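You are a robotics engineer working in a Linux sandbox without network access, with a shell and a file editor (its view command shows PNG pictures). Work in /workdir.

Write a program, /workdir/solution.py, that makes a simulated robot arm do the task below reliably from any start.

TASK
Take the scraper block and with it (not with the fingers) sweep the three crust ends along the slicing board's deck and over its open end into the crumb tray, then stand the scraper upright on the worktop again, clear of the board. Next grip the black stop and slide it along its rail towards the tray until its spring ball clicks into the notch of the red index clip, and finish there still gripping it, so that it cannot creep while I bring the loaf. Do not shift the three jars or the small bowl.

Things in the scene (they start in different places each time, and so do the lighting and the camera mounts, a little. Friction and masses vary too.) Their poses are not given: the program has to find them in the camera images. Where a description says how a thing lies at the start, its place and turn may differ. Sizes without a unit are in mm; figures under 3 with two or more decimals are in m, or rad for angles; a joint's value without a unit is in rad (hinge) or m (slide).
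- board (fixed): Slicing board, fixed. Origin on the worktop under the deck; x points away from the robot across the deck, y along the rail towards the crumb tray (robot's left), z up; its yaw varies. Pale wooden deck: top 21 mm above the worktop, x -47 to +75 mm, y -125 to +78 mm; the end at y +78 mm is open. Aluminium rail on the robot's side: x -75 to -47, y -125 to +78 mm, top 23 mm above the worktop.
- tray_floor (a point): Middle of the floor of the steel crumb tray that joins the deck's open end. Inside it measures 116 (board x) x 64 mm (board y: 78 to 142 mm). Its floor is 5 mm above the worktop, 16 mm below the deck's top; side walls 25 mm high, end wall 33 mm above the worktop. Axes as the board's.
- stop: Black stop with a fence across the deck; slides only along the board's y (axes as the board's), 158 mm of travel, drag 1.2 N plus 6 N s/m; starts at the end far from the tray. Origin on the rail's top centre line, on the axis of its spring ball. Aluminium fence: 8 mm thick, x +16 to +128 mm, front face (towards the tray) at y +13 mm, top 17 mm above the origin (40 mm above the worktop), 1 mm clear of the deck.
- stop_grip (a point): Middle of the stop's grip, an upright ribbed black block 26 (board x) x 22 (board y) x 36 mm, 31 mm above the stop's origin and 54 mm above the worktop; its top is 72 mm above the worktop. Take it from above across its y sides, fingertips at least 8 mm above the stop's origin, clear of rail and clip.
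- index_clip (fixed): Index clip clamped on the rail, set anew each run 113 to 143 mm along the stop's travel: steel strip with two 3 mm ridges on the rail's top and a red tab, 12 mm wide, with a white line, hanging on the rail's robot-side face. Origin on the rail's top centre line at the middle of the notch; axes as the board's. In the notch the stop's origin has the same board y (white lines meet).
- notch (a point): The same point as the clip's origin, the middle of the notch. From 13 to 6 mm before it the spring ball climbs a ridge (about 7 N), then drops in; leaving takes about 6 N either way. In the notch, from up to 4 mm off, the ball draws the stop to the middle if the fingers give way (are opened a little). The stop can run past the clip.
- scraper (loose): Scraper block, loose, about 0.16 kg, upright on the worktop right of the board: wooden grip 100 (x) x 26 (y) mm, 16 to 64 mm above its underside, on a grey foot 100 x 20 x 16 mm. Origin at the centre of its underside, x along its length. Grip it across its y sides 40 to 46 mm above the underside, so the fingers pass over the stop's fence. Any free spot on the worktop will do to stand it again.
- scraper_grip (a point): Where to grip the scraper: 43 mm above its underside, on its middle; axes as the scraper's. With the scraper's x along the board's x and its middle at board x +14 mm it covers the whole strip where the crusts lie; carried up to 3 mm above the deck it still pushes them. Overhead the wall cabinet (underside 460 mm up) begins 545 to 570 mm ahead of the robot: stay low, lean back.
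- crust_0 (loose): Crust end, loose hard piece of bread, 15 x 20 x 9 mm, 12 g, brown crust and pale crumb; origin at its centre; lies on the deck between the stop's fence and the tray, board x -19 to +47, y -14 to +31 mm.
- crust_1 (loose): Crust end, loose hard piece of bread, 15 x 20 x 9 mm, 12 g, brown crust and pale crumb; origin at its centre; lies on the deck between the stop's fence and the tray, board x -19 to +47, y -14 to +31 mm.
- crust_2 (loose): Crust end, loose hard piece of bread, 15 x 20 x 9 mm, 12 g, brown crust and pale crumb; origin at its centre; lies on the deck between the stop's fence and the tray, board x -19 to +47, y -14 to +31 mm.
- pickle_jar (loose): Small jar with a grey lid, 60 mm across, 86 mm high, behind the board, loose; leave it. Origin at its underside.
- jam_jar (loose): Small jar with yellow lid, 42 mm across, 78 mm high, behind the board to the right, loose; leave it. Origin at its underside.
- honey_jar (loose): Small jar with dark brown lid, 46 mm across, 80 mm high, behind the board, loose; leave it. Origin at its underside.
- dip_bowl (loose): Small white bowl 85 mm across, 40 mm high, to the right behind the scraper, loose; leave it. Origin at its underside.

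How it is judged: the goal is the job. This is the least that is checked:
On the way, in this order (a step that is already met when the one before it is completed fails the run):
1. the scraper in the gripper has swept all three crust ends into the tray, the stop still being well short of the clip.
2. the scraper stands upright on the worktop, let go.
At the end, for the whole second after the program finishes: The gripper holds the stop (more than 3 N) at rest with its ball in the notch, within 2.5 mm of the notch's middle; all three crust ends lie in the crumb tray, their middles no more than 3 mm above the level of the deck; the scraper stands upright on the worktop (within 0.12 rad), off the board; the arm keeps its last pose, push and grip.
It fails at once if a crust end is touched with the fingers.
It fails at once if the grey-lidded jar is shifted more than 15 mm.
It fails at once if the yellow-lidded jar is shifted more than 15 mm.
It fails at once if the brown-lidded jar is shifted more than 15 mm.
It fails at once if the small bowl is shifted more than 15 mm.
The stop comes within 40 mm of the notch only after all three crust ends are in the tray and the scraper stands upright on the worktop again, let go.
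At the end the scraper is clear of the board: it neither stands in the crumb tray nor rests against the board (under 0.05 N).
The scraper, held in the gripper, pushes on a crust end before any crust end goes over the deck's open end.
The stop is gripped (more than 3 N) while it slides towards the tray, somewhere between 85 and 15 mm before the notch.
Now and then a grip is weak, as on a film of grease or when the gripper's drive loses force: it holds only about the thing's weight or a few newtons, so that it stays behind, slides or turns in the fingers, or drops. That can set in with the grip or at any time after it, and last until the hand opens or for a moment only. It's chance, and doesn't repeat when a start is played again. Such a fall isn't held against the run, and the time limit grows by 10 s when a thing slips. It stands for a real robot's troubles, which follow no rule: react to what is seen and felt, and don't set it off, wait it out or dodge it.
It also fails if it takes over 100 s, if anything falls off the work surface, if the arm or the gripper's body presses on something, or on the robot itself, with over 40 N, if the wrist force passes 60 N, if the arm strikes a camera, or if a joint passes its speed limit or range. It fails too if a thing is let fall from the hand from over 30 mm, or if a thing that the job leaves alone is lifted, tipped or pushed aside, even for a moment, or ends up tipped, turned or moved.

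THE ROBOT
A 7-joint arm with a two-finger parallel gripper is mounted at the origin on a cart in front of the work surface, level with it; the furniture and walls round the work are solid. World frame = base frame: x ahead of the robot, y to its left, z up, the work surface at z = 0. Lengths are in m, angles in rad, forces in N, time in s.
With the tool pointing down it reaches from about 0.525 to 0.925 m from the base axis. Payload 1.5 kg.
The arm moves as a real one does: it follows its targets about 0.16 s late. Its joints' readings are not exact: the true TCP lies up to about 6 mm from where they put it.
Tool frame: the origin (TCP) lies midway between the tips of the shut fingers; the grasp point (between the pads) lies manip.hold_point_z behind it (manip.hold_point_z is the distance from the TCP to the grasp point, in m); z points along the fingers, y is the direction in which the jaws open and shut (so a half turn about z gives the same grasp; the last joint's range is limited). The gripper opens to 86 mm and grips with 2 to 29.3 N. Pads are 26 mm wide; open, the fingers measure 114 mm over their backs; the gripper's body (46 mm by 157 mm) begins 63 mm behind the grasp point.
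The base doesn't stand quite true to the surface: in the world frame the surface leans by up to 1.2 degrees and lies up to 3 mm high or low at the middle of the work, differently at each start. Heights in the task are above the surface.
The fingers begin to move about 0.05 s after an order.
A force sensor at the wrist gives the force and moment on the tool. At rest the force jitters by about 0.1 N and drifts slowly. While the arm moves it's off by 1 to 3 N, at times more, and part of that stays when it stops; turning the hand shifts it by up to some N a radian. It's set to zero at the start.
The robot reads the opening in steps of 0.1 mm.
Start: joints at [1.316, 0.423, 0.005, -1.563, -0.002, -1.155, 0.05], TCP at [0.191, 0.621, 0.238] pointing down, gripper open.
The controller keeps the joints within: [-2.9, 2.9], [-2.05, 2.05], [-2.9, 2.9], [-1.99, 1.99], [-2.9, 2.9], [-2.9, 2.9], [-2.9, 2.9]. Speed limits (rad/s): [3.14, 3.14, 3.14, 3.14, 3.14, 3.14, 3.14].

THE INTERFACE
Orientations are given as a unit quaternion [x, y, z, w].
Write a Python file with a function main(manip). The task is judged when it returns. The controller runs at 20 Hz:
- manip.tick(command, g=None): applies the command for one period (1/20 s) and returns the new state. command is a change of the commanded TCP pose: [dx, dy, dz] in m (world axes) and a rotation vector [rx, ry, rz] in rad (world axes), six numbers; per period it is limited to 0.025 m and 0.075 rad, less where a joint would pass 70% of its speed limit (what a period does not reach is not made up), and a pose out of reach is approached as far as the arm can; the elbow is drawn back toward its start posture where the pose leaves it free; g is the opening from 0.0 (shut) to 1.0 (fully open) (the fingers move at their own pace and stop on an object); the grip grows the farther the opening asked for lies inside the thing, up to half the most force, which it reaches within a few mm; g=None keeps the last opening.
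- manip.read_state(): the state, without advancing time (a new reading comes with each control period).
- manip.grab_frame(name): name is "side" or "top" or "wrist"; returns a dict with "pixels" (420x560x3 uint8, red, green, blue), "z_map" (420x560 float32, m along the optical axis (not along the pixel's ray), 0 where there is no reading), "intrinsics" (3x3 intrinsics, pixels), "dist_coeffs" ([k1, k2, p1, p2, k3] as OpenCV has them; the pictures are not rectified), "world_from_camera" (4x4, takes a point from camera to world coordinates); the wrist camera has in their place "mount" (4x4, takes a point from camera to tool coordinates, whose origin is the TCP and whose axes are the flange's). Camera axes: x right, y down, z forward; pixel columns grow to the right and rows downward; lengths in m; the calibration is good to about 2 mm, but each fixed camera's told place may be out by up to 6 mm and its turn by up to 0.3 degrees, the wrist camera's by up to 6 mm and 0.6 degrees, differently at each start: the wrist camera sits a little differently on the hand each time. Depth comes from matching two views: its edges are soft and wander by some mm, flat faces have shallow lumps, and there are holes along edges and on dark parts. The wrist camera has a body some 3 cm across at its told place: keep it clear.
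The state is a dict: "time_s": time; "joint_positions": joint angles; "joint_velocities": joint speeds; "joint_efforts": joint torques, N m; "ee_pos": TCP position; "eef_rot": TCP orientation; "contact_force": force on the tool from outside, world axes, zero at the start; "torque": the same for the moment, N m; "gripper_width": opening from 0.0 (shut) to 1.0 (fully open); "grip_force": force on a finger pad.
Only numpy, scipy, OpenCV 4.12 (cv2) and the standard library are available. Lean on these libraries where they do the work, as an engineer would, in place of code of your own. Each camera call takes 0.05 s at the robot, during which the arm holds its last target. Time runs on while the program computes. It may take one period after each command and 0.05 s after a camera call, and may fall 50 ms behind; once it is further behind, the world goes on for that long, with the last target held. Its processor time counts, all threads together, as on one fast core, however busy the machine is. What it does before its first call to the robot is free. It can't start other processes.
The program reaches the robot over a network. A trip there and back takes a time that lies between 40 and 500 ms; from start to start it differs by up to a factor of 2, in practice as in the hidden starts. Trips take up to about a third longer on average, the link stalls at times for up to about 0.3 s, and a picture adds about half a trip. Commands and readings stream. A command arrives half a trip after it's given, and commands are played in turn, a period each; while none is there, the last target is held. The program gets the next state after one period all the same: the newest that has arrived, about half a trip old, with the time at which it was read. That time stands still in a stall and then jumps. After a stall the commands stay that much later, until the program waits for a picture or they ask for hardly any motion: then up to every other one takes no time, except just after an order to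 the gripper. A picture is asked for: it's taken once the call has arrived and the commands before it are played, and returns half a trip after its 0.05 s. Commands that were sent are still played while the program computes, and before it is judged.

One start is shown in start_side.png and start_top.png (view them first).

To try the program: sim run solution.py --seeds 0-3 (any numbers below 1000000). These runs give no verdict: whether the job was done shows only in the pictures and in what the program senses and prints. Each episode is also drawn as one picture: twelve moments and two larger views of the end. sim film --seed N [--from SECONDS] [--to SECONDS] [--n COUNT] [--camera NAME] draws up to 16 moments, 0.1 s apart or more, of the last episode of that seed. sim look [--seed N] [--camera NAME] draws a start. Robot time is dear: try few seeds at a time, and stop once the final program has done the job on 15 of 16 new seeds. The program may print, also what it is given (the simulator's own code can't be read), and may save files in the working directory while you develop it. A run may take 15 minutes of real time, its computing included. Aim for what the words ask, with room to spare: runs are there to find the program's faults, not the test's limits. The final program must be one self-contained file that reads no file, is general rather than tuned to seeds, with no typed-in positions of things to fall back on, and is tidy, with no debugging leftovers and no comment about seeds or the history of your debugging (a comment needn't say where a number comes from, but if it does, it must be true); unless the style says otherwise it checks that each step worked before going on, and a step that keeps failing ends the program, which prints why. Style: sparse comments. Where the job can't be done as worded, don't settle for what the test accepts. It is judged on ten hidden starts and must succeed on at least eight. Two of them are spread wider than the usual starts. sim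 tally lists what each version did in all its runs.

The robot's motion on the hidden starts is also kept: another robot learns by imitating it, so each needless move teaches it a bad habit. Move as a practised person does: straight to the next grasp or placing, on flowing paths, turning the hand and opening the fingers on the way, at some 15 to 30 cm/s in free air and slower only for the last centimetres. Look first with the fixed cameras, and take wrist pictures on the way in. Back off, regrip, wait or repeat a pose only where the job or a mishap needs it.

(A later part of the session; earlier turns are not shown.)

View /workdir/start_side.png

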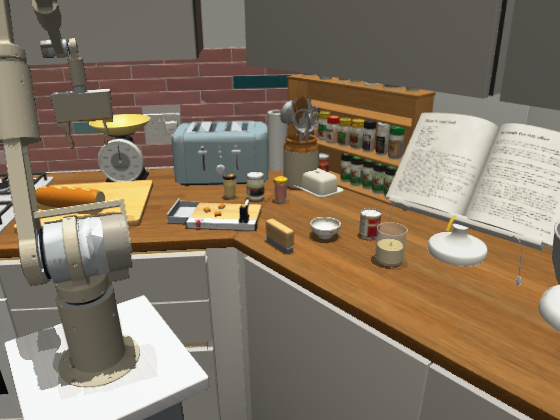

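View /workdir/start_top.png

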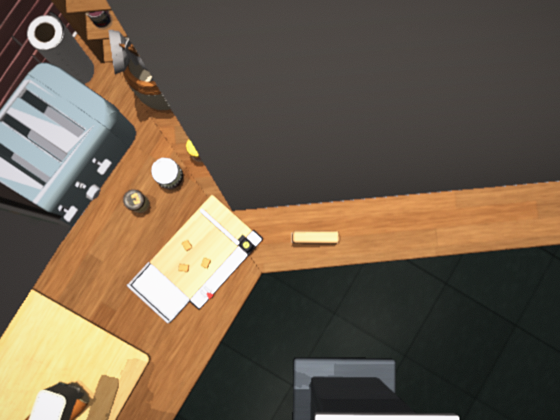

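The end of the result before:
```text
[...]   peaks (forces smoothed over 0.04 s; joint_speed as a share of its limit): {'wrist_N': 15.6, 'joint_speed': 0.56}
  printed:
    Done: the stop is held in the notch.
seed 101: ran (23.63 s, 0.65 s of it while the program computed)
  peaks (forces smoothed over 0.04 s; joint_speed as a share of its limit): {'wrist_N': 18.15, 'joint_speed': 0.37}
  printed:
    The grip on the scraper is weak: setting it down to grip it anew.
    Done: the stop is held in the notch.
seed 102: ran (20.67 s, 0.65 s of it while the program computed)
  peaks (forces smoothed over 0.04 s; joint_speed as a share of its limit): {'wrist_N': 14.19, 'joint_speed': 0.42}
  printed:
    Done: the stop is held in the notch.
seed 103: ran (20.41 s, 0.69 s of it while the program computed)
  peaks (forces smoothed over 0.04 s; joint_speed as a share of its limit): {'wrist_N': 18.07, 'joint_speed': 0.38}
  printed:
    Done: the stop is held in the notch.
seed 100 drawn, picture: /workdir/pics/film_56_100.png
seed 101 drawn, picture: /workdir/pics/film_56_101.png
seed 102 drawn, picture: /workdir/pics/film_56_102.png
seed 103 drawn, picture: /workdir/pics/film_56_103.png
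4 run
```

```bash
cd /workdir && cat > ends.py <<'E'
import sys,glob,cv2,numpy as np,os
ims=[]
for s in sys.argv[1:]:
    f=max(glob.glob(f'pics/film_*_{s}.png'),key=os.path.getmtime)
    im=cv2.imread(f)[675:].copy();cv2.putText(im,s,(10,60),0,1,(0,255,0),2);ims.append(cv2.resize(im,None,fx=.8,fy=.8,interpolation=cv2.INTER_AREA))
if len(ims)%2:ims.append(ims[0]*0)
cv2.imwrite('pics/e.png',np.vstack([np.hstack(ims[i:i+2]) for i in range(0,len(ims),2)]))
E
python3 ends.py 100 101 102 103
```

View /workdir/pics/e.png

View /workdir/pics/film_56_101.png

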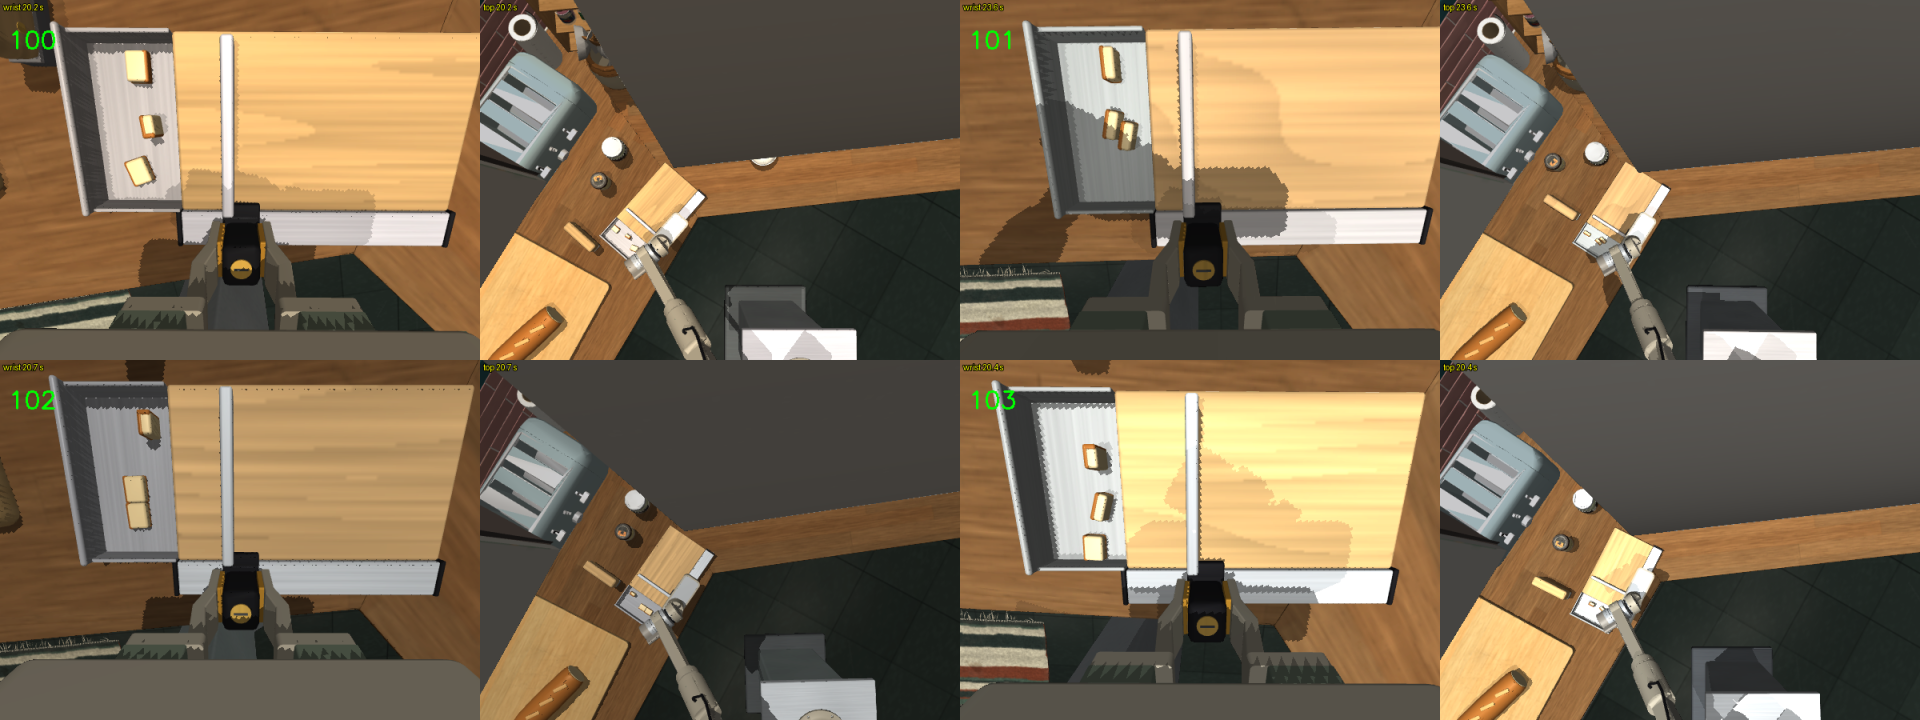

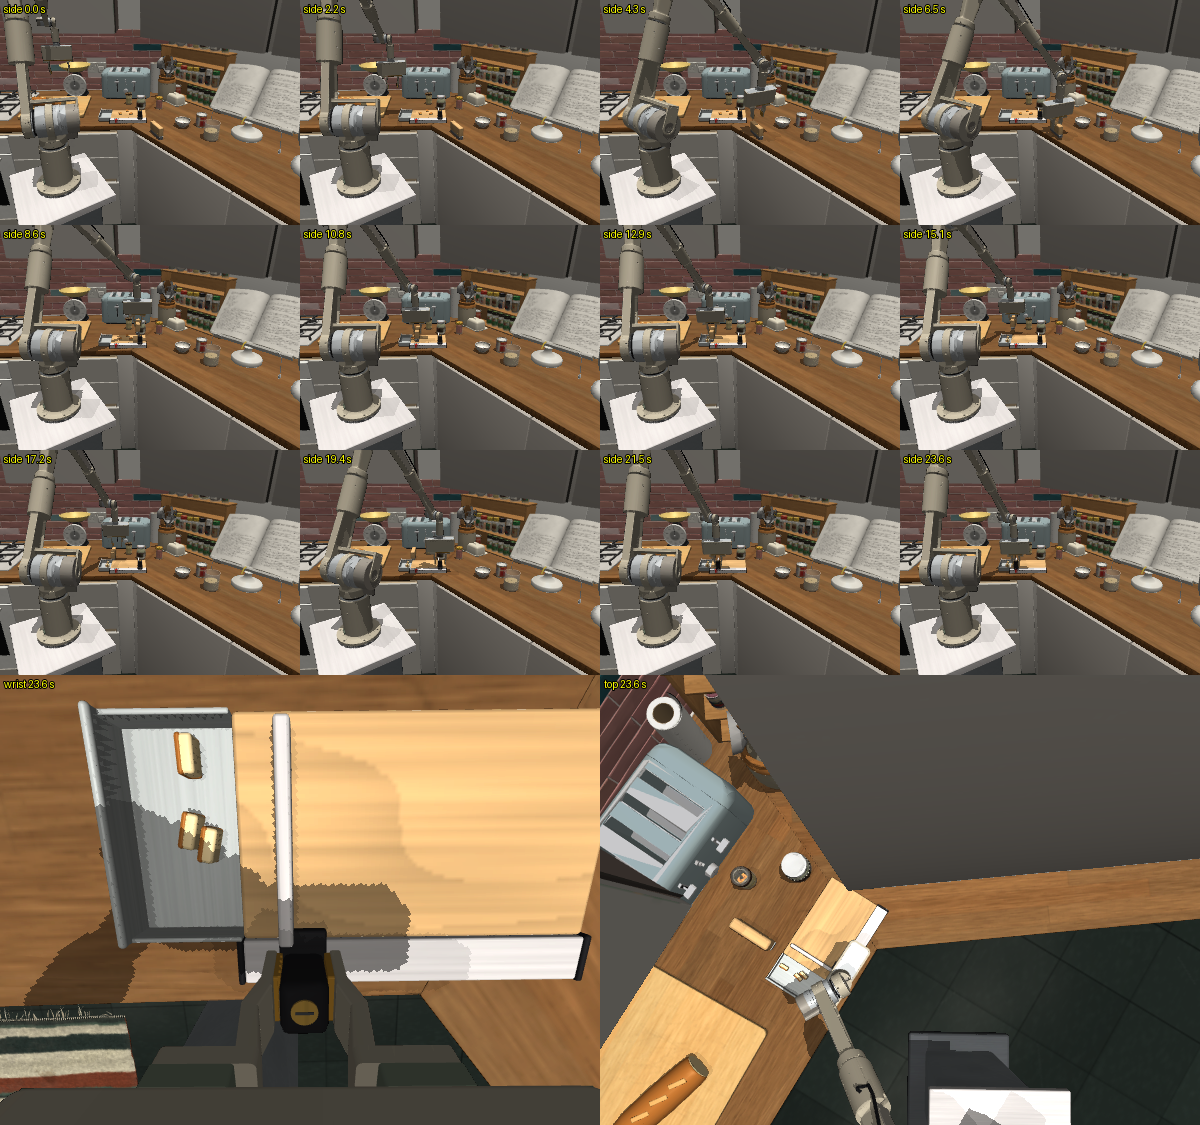

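```bash
cd /workdir && sim film --seed 101 --from 7.5 --to 15 --n 16 --camera wrist
```

```bash
cd /workdir && sim run solution.py --seeds 104-107; python3 ends.py 104 105 106 107
```

```text
picture: /workdir/pics/part_4_101.png
```

```text
seed 104: ran (20.29 s, 0.67 s of it while the program computed)
  peaks (forces smoothed over 0.04 s; joint_speed as a share of its limit): {'wrist_N': 15.04, 'joint_speed': 0.52}
  printed:
    Done: the stop is held in the notch.
seed 105: ran (21.81 s, 0.7 s of it while the program computed)
  peaks (forces smoothed over 0.04 s; joint_speed as a share of its limit): {'wrist_N': 14.61, 'joint_speed': 0.37}
  printed:
    Done: the stop is held in the notch.
seed 106: ran (21.47 s, 0.63 s of it while the program computed)
  peaks (forces smoothed over 0.04 s; joint_speed as a share of its limit): {'wrist_N': 18.34, 'joint_speed': 0.43}
  printed:
    Done: the stop is held in the notch.
seed 107: ran (20.15 s, 0.61 s of it while the program computed)
  peaks (forces smoothed over 0.04 s; joint_speed as a share of its limit): {'wrist_N': 17.92, 'joint_speed': 0.48}
  printed:
    Done: the stop is held in the notch.
seed 104 drawn, picture: /workdir/pics/film_60_104.png
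seed 105 drawn, picture: /workdir/pics/film_60_105.png
seed 106 drawn, picture: /workdir/pics/film_60_106.png
seed 107 drawn, picture: /workdir/pics/film_60_107.png
4 run
```

View /workdir/pics/part_4_101.png

View /workdir/pics/e.png

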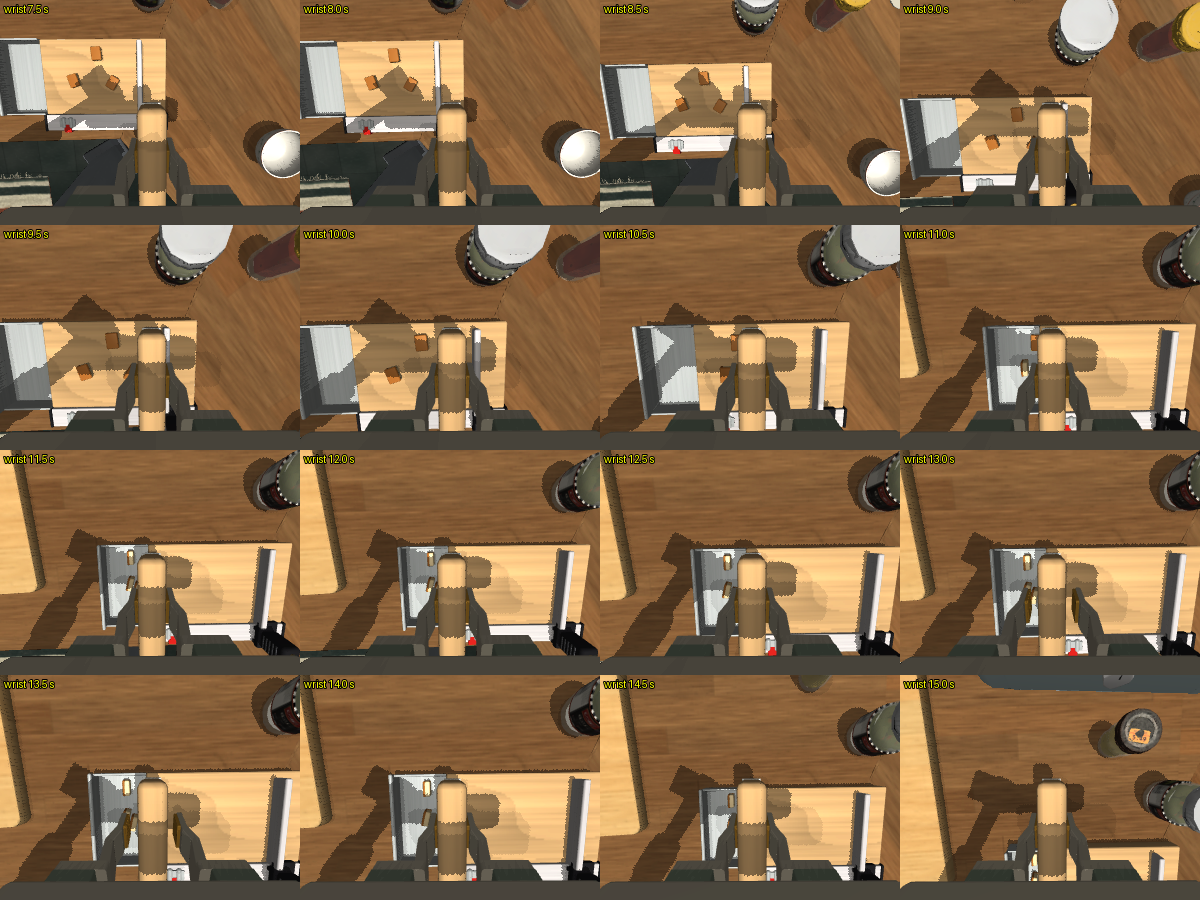

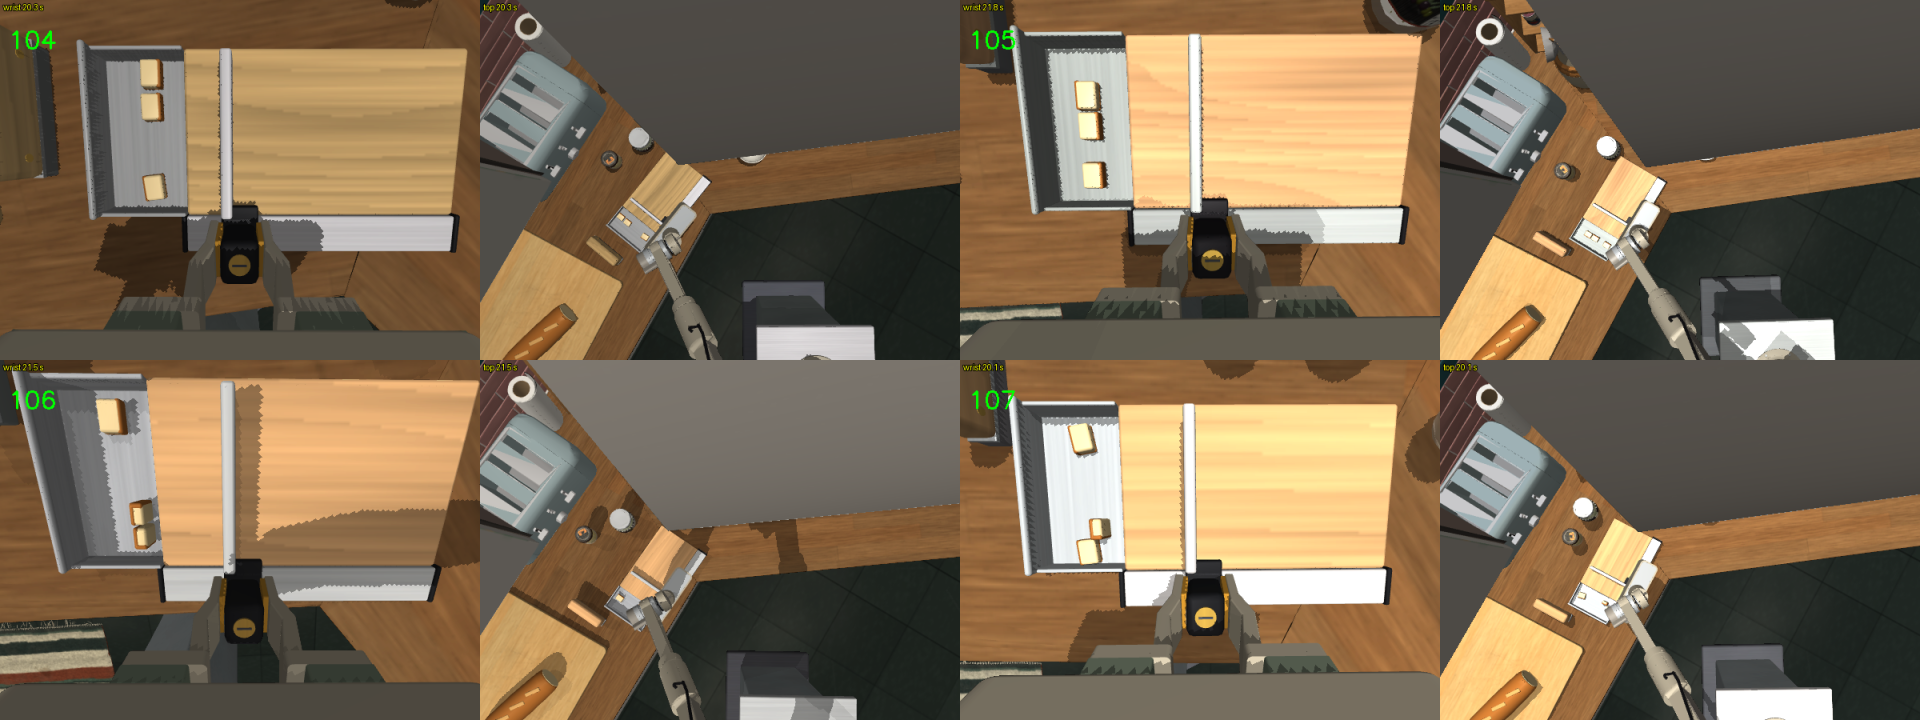

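```bash
cd /workdir && sim run solution.py --seeds 108-111; python3 ends.py 108 109 110 111
```

View /workdir/pics/e.png

```text
seed 108: ran (21.16 s, 0.63 s of it while the program computed)
  peaks (forces smoothed over 0.04 s; joint_speed as a share of its limit): {'wrist_N': 18.29, 'joint_speed': 0.48}
  printed:
    Done: the stop is held in the notch.
seed 109: ran (22.84 s, 0.66 s of it while the program computed)
  peaks (forces smoothed over 0.04 s; joint_speed as a share of its limit): {'wrist_N': 13.78, 'joint_speed': 0.28}
  printed:
    Done: the stop is held in the notch.
seed 110: ran (23.68 s, 0.68 s of it while the program computed)
  peaks (forces smoothed over 0.04 s; joint_speed as a share of its limit): {'wrist_N': 24.12, 'joint_speed': 0.49}
  printed:
    The grip on the scraper is weak: setting it down to grip it anew.
    Done: the stop is held in the notch.
seed 111: ran (21.55 s, 0.67 s of it while the program computed)
  peaks (forces smoothed over 0.04 s; joint_speed as a share of its limit): {'wrist_N': 17.71, 'joint_speed': 0.37}
  printed:
    Done: the stop is held in the notch.
seed 108 drawn, picture: /workdir/pics/film_64_108.png
seed 109 drawn, picture: /workdir/pics/film_64_109.png
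seed 110 drawn, picture: /workdir/pics/film_64_110.png
seed 111 drawn, picture: /workdir/pics/film_64_111.png
4 run
```

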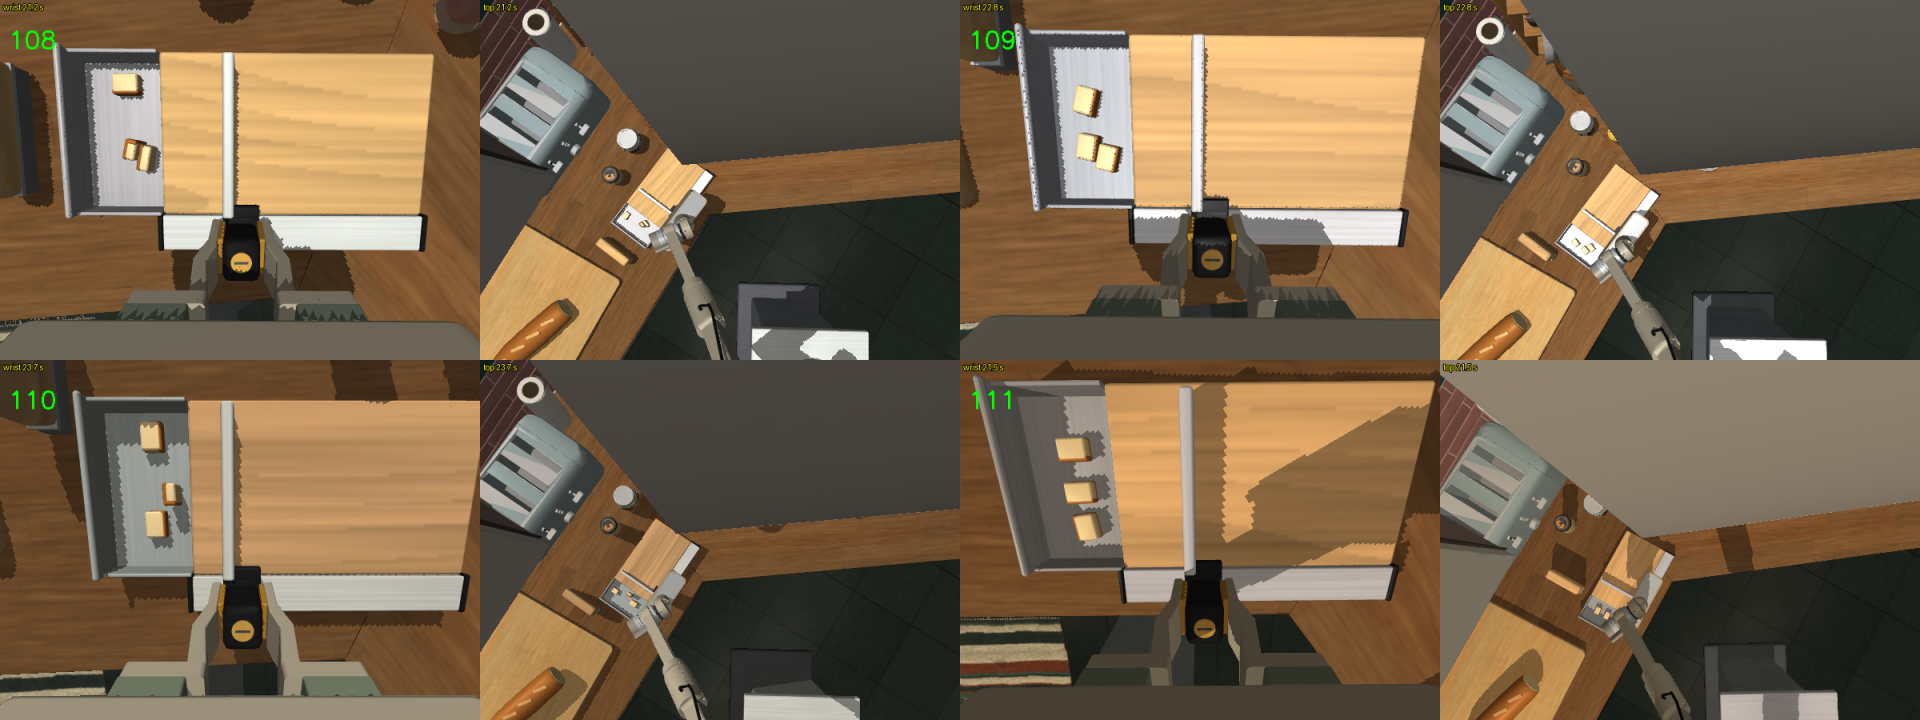

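```bash
cd /workdir && sim film --seed 110 --from 5.5 --to 15.5 --n 16 --camera wrist; (cat v_debug.py; echo "TRUTH=1"; cat wrap.py) > dev.py; for s in 101 110; do sim run dev.py --seeds $s > last.log 2>&1; cut -c1-170 last.log; awk '/^seed [0-9]+:/{s=$2; sub(":","",s)} /d\/r_/{print "mv "$1" d/run"s".pkl"}' last.log | sh; done; ls -t pics/part* | head -1
```

```text
picture: /workdir/pics/part_5_110.png
seed 101: ran (22.32 s, 0.73 s of it while the program computed)
  peaks (forces smoothed over 0.04 s; joint_speed as a share of its limit): {'wrist_N': 18.22, 'joint_speed': 0.37}
  printed:
    scraper [ 0.5082  0.111  -0.0014] -97.10472467980993 0.998019801980198 0.09563217924076509 0.02353542412893378
    hits [3, 3, 3, 3, 3]
    held [ 1.0788 -0.     -0.705 ] 0.4078915786669797 1.0
    board [ 0.4751  0.3874 -0.002 ] 58.25188820424544 -0.0020486988715998494 -0.09092861452698708 crusts -0.005209965 0.060727723 -0.047163248 1569
    held [0.1523 0.     0.001 ] 0.09388996021869438 0.9980544747081712
    standing top 0.8525263607295406
    board [ 0.475   0.3873 -0.002 ] 58.357784110683454 -0.0020411517371478815 -0.0908145088851452 0.04313867626529435
    end 0.05434290129443381 3.5096352
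    Done: the stop is held in the notch.
    done at 19.875 grip 14.671542048454285
    TRUTH: released stop moved -0.04 mm
    d/r_168487_4011.pkl
seed 101 drawn, picture: /workdir/pics/film_65_101.png
1 run
seed 110: ran (22.17 s, 0.63 s of it while the program computed)
  peaks (forces smoothed over 0.04 s; joint_speed as a share of its limit): {'wrist_N': 18.9, 'joint_speed': 0.49}
  printed:
    scraper [ 0.5492  0.1079 -0.004 ] 96.01325332803584 0.9980237154150198 0.09565309372327473 0.024184132190311902
    hits [3, 3, 3, 3, 3]
    held [ 1.4674  0.     -0.4647] 0.5789282827252843 1.0
    board [ 0.4875  0.4221 -0.004 ] 56.66246854537401 -0.004011777447780671 -0.08449748197197915 crusts -0.02634761 0.061150543 -0.030817028 1528
    held [ 0.1875 -0.     -0.0374] 0.14466394439226554 1.0
    standing top 0.5057145087127144
    board [ 0.4874  0.4218 -0.0037] 56.94116798064674 -0.0037421622240579396 -0.08433948868513108 0.04157446739359975
    end 0.01524717823386118 2.8991725
    Done: the stop is held in the notch.
    done at 19.7417 grip 14.662598669528961
    TRUTH: released stop moved 0.06 mm
    d/r_168759_4034.pkl
seed 110 drawn, picture: /workdir/pics/film_66_110.png
1 run
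pics/part_5_110.png
```

View /workdir/pics/part_5_110.png

```bash
cd /workdir && sim run solution.py --seeds 112-115; python3 ends.py 112 113 114 115
```

View /workdir/pics/e.png

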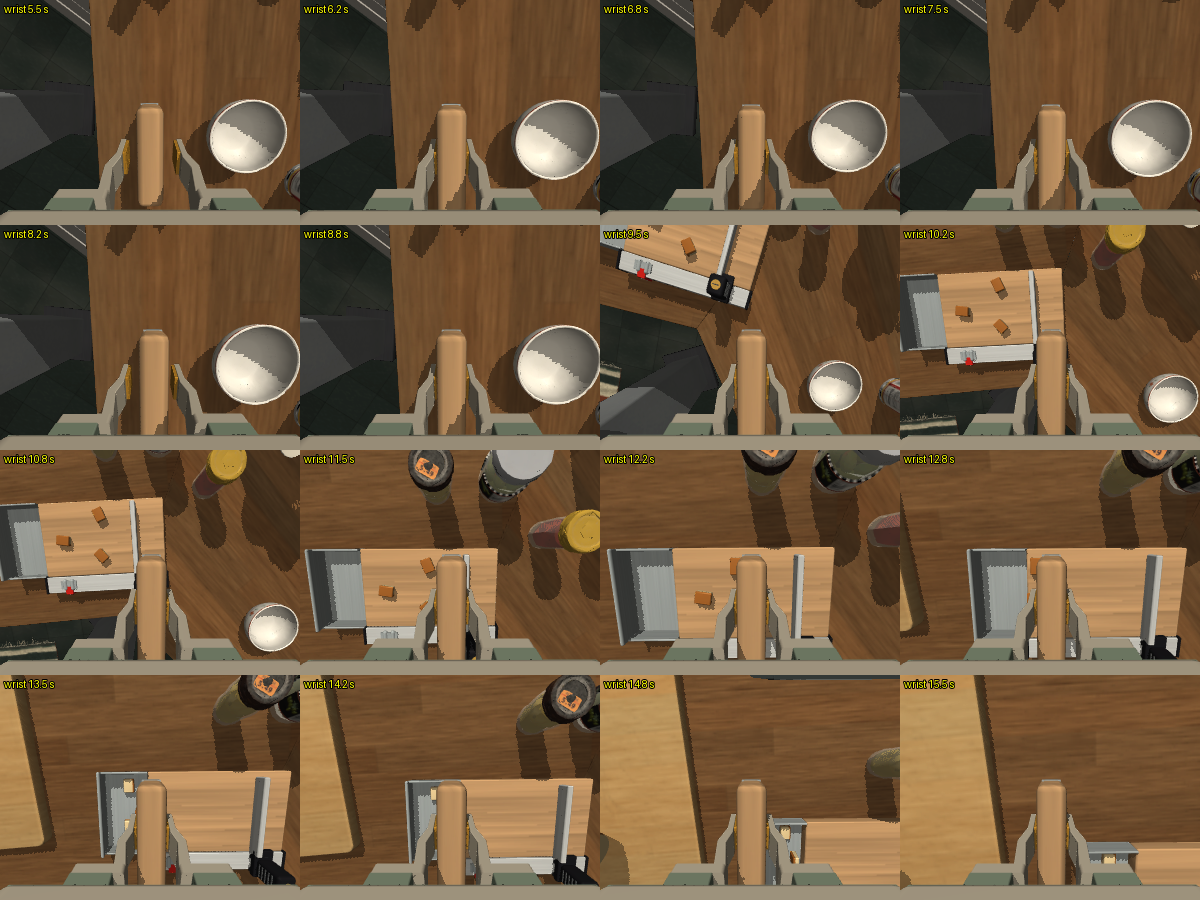

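```text
seed 112: ran (23.87 s, 0.57 s of it while the program computed)
  peaks (forces smoothed over 0.04 s; joint_speed as a share of its limit): {'wrist_N': 19.69, 'joint_speed': 0.5}
  printed:
    The grip on the scraper is weak: setting it down to grip it anew.
    Done: the stop is held in the notch.
seed 113: ran (21.61 s, 0.62 s of it while the program computed)
  peaks (forces smoothed over 0.04 s; joint_speed as a share of its limit): {'wrist_N': 17.53, 'joint_speed': 0.41}
  printed:
    Done: the stop is held in the notch.
seed 114: ran (19.75 s, 0.64 s of it while the program computed)
  peaks (forces smoothed over 0.04 s; joint_speed as a share of its limit): {'wrist_N': 15.47, 'joint_speed': 0.47}
  printed:
    Done: the stop is held in the notch.
seed 115: ran (19.93 s, 0.65 s of it while the program computed)
  peaks (forces smoothed over 0.04 s; joint_speed as a share of its limit): {'wrist_N': 17.98, 'joint_speed': 0.51}
  printed:
    Done: the stop is held in the notch.
seed 112 drawn, picture: /workdir/pics/film_70_112.png
seed 113 drawn, picture: /workdir/pics/film_70_113.png
seed 114 drawn, picture: /workdir/pics/film_70_114.png
seed 115 drawn, picture: /workdir/pics/film_70_115.png
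4 run
```

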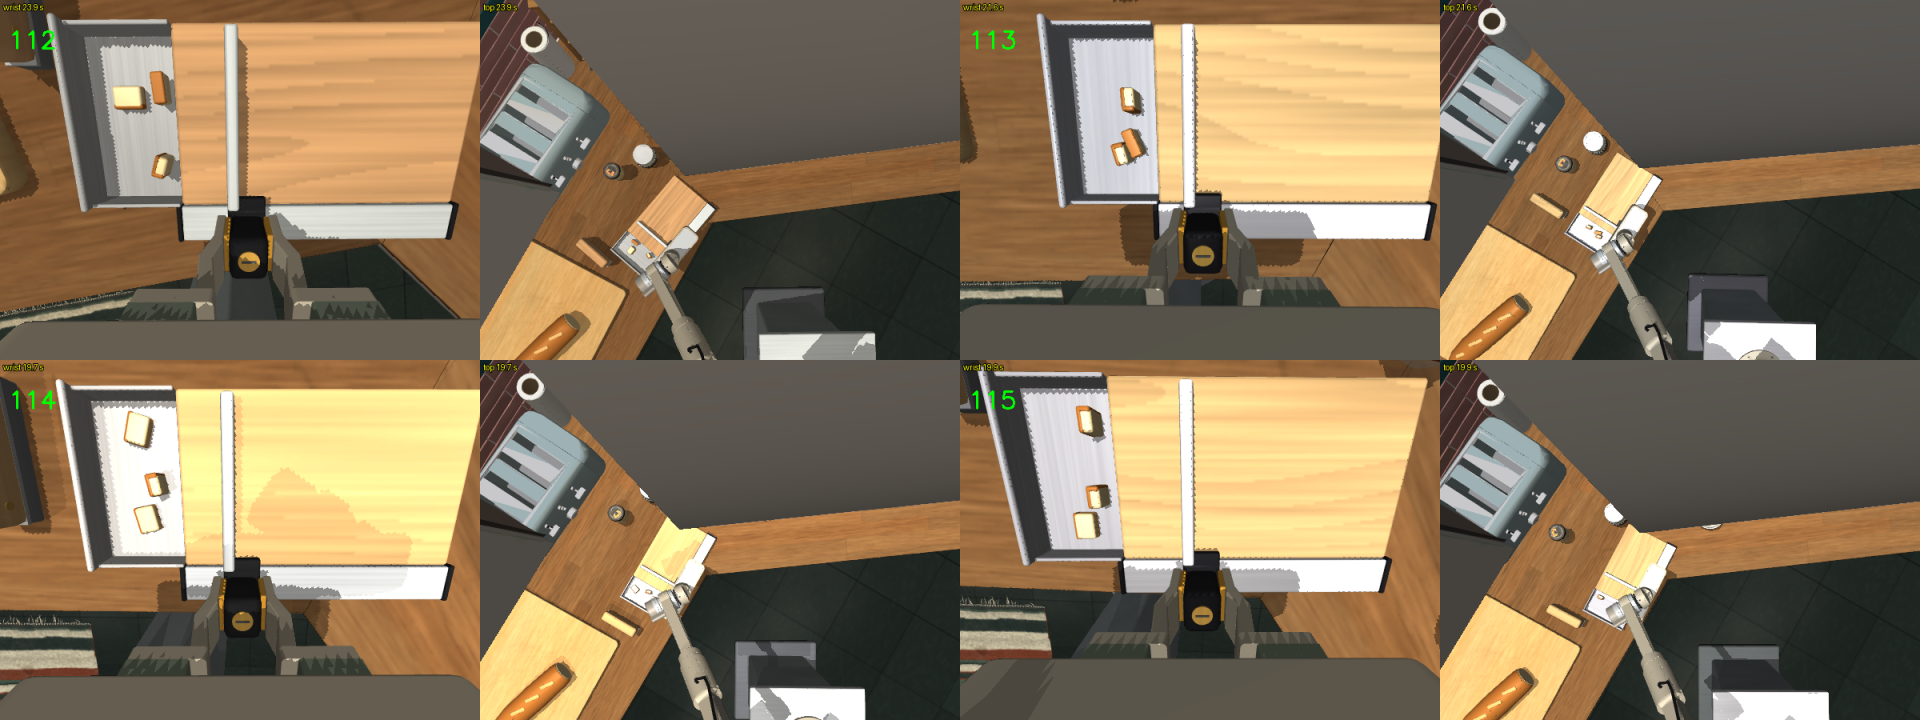

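```bash
cd /workdir && sim tally | tail -5; grep -n -e "open(" -e "^import" -e "^from" solution.py | grep -v -e "arm.open" -e "def open"; grep -c "#" solution.py; wc -l solution.py
```

```text
version 11, dev.py: 8 runs, on seeds 12-19; peak wrist force 45 N, highest fall 40 mm, largest shift of a thing to be left alone 12 mm
version 12, dev.py: 5 runs, on seeds 12,14-15,17,19; peak wrist force 30 N, highest fall 38 mm, largest shift of a thing to be left alone 10 mm
version 13, dev.py: 1 runs, on seeds 46; peak wrist force 11 N, highest fall 6 mm, largest shift of a thing to be left alone 0 mm
version 14, solution.py as it stands: 16 runs, on seeds 100-115; peak wrist force 24 N, highest fall 6 mm, largest shift of a thing to be left alone 0 mm
version 15, dev.py: 2 runs, on seeds 101,110; peak wrist force 19 N, highest fall 6 mm, largest shift of a thing to be left alone 0 mm
5:import contextlib
6:import itertools
8:import cv2
9:import numpy as np
10:from scipy import ndimage
11:from scipy.interpolate import interp1d
12:from scipy.optimize import least_squares
13:from scipy.spatial.transform import Rotation, Slerp
17
986 solution.py
```

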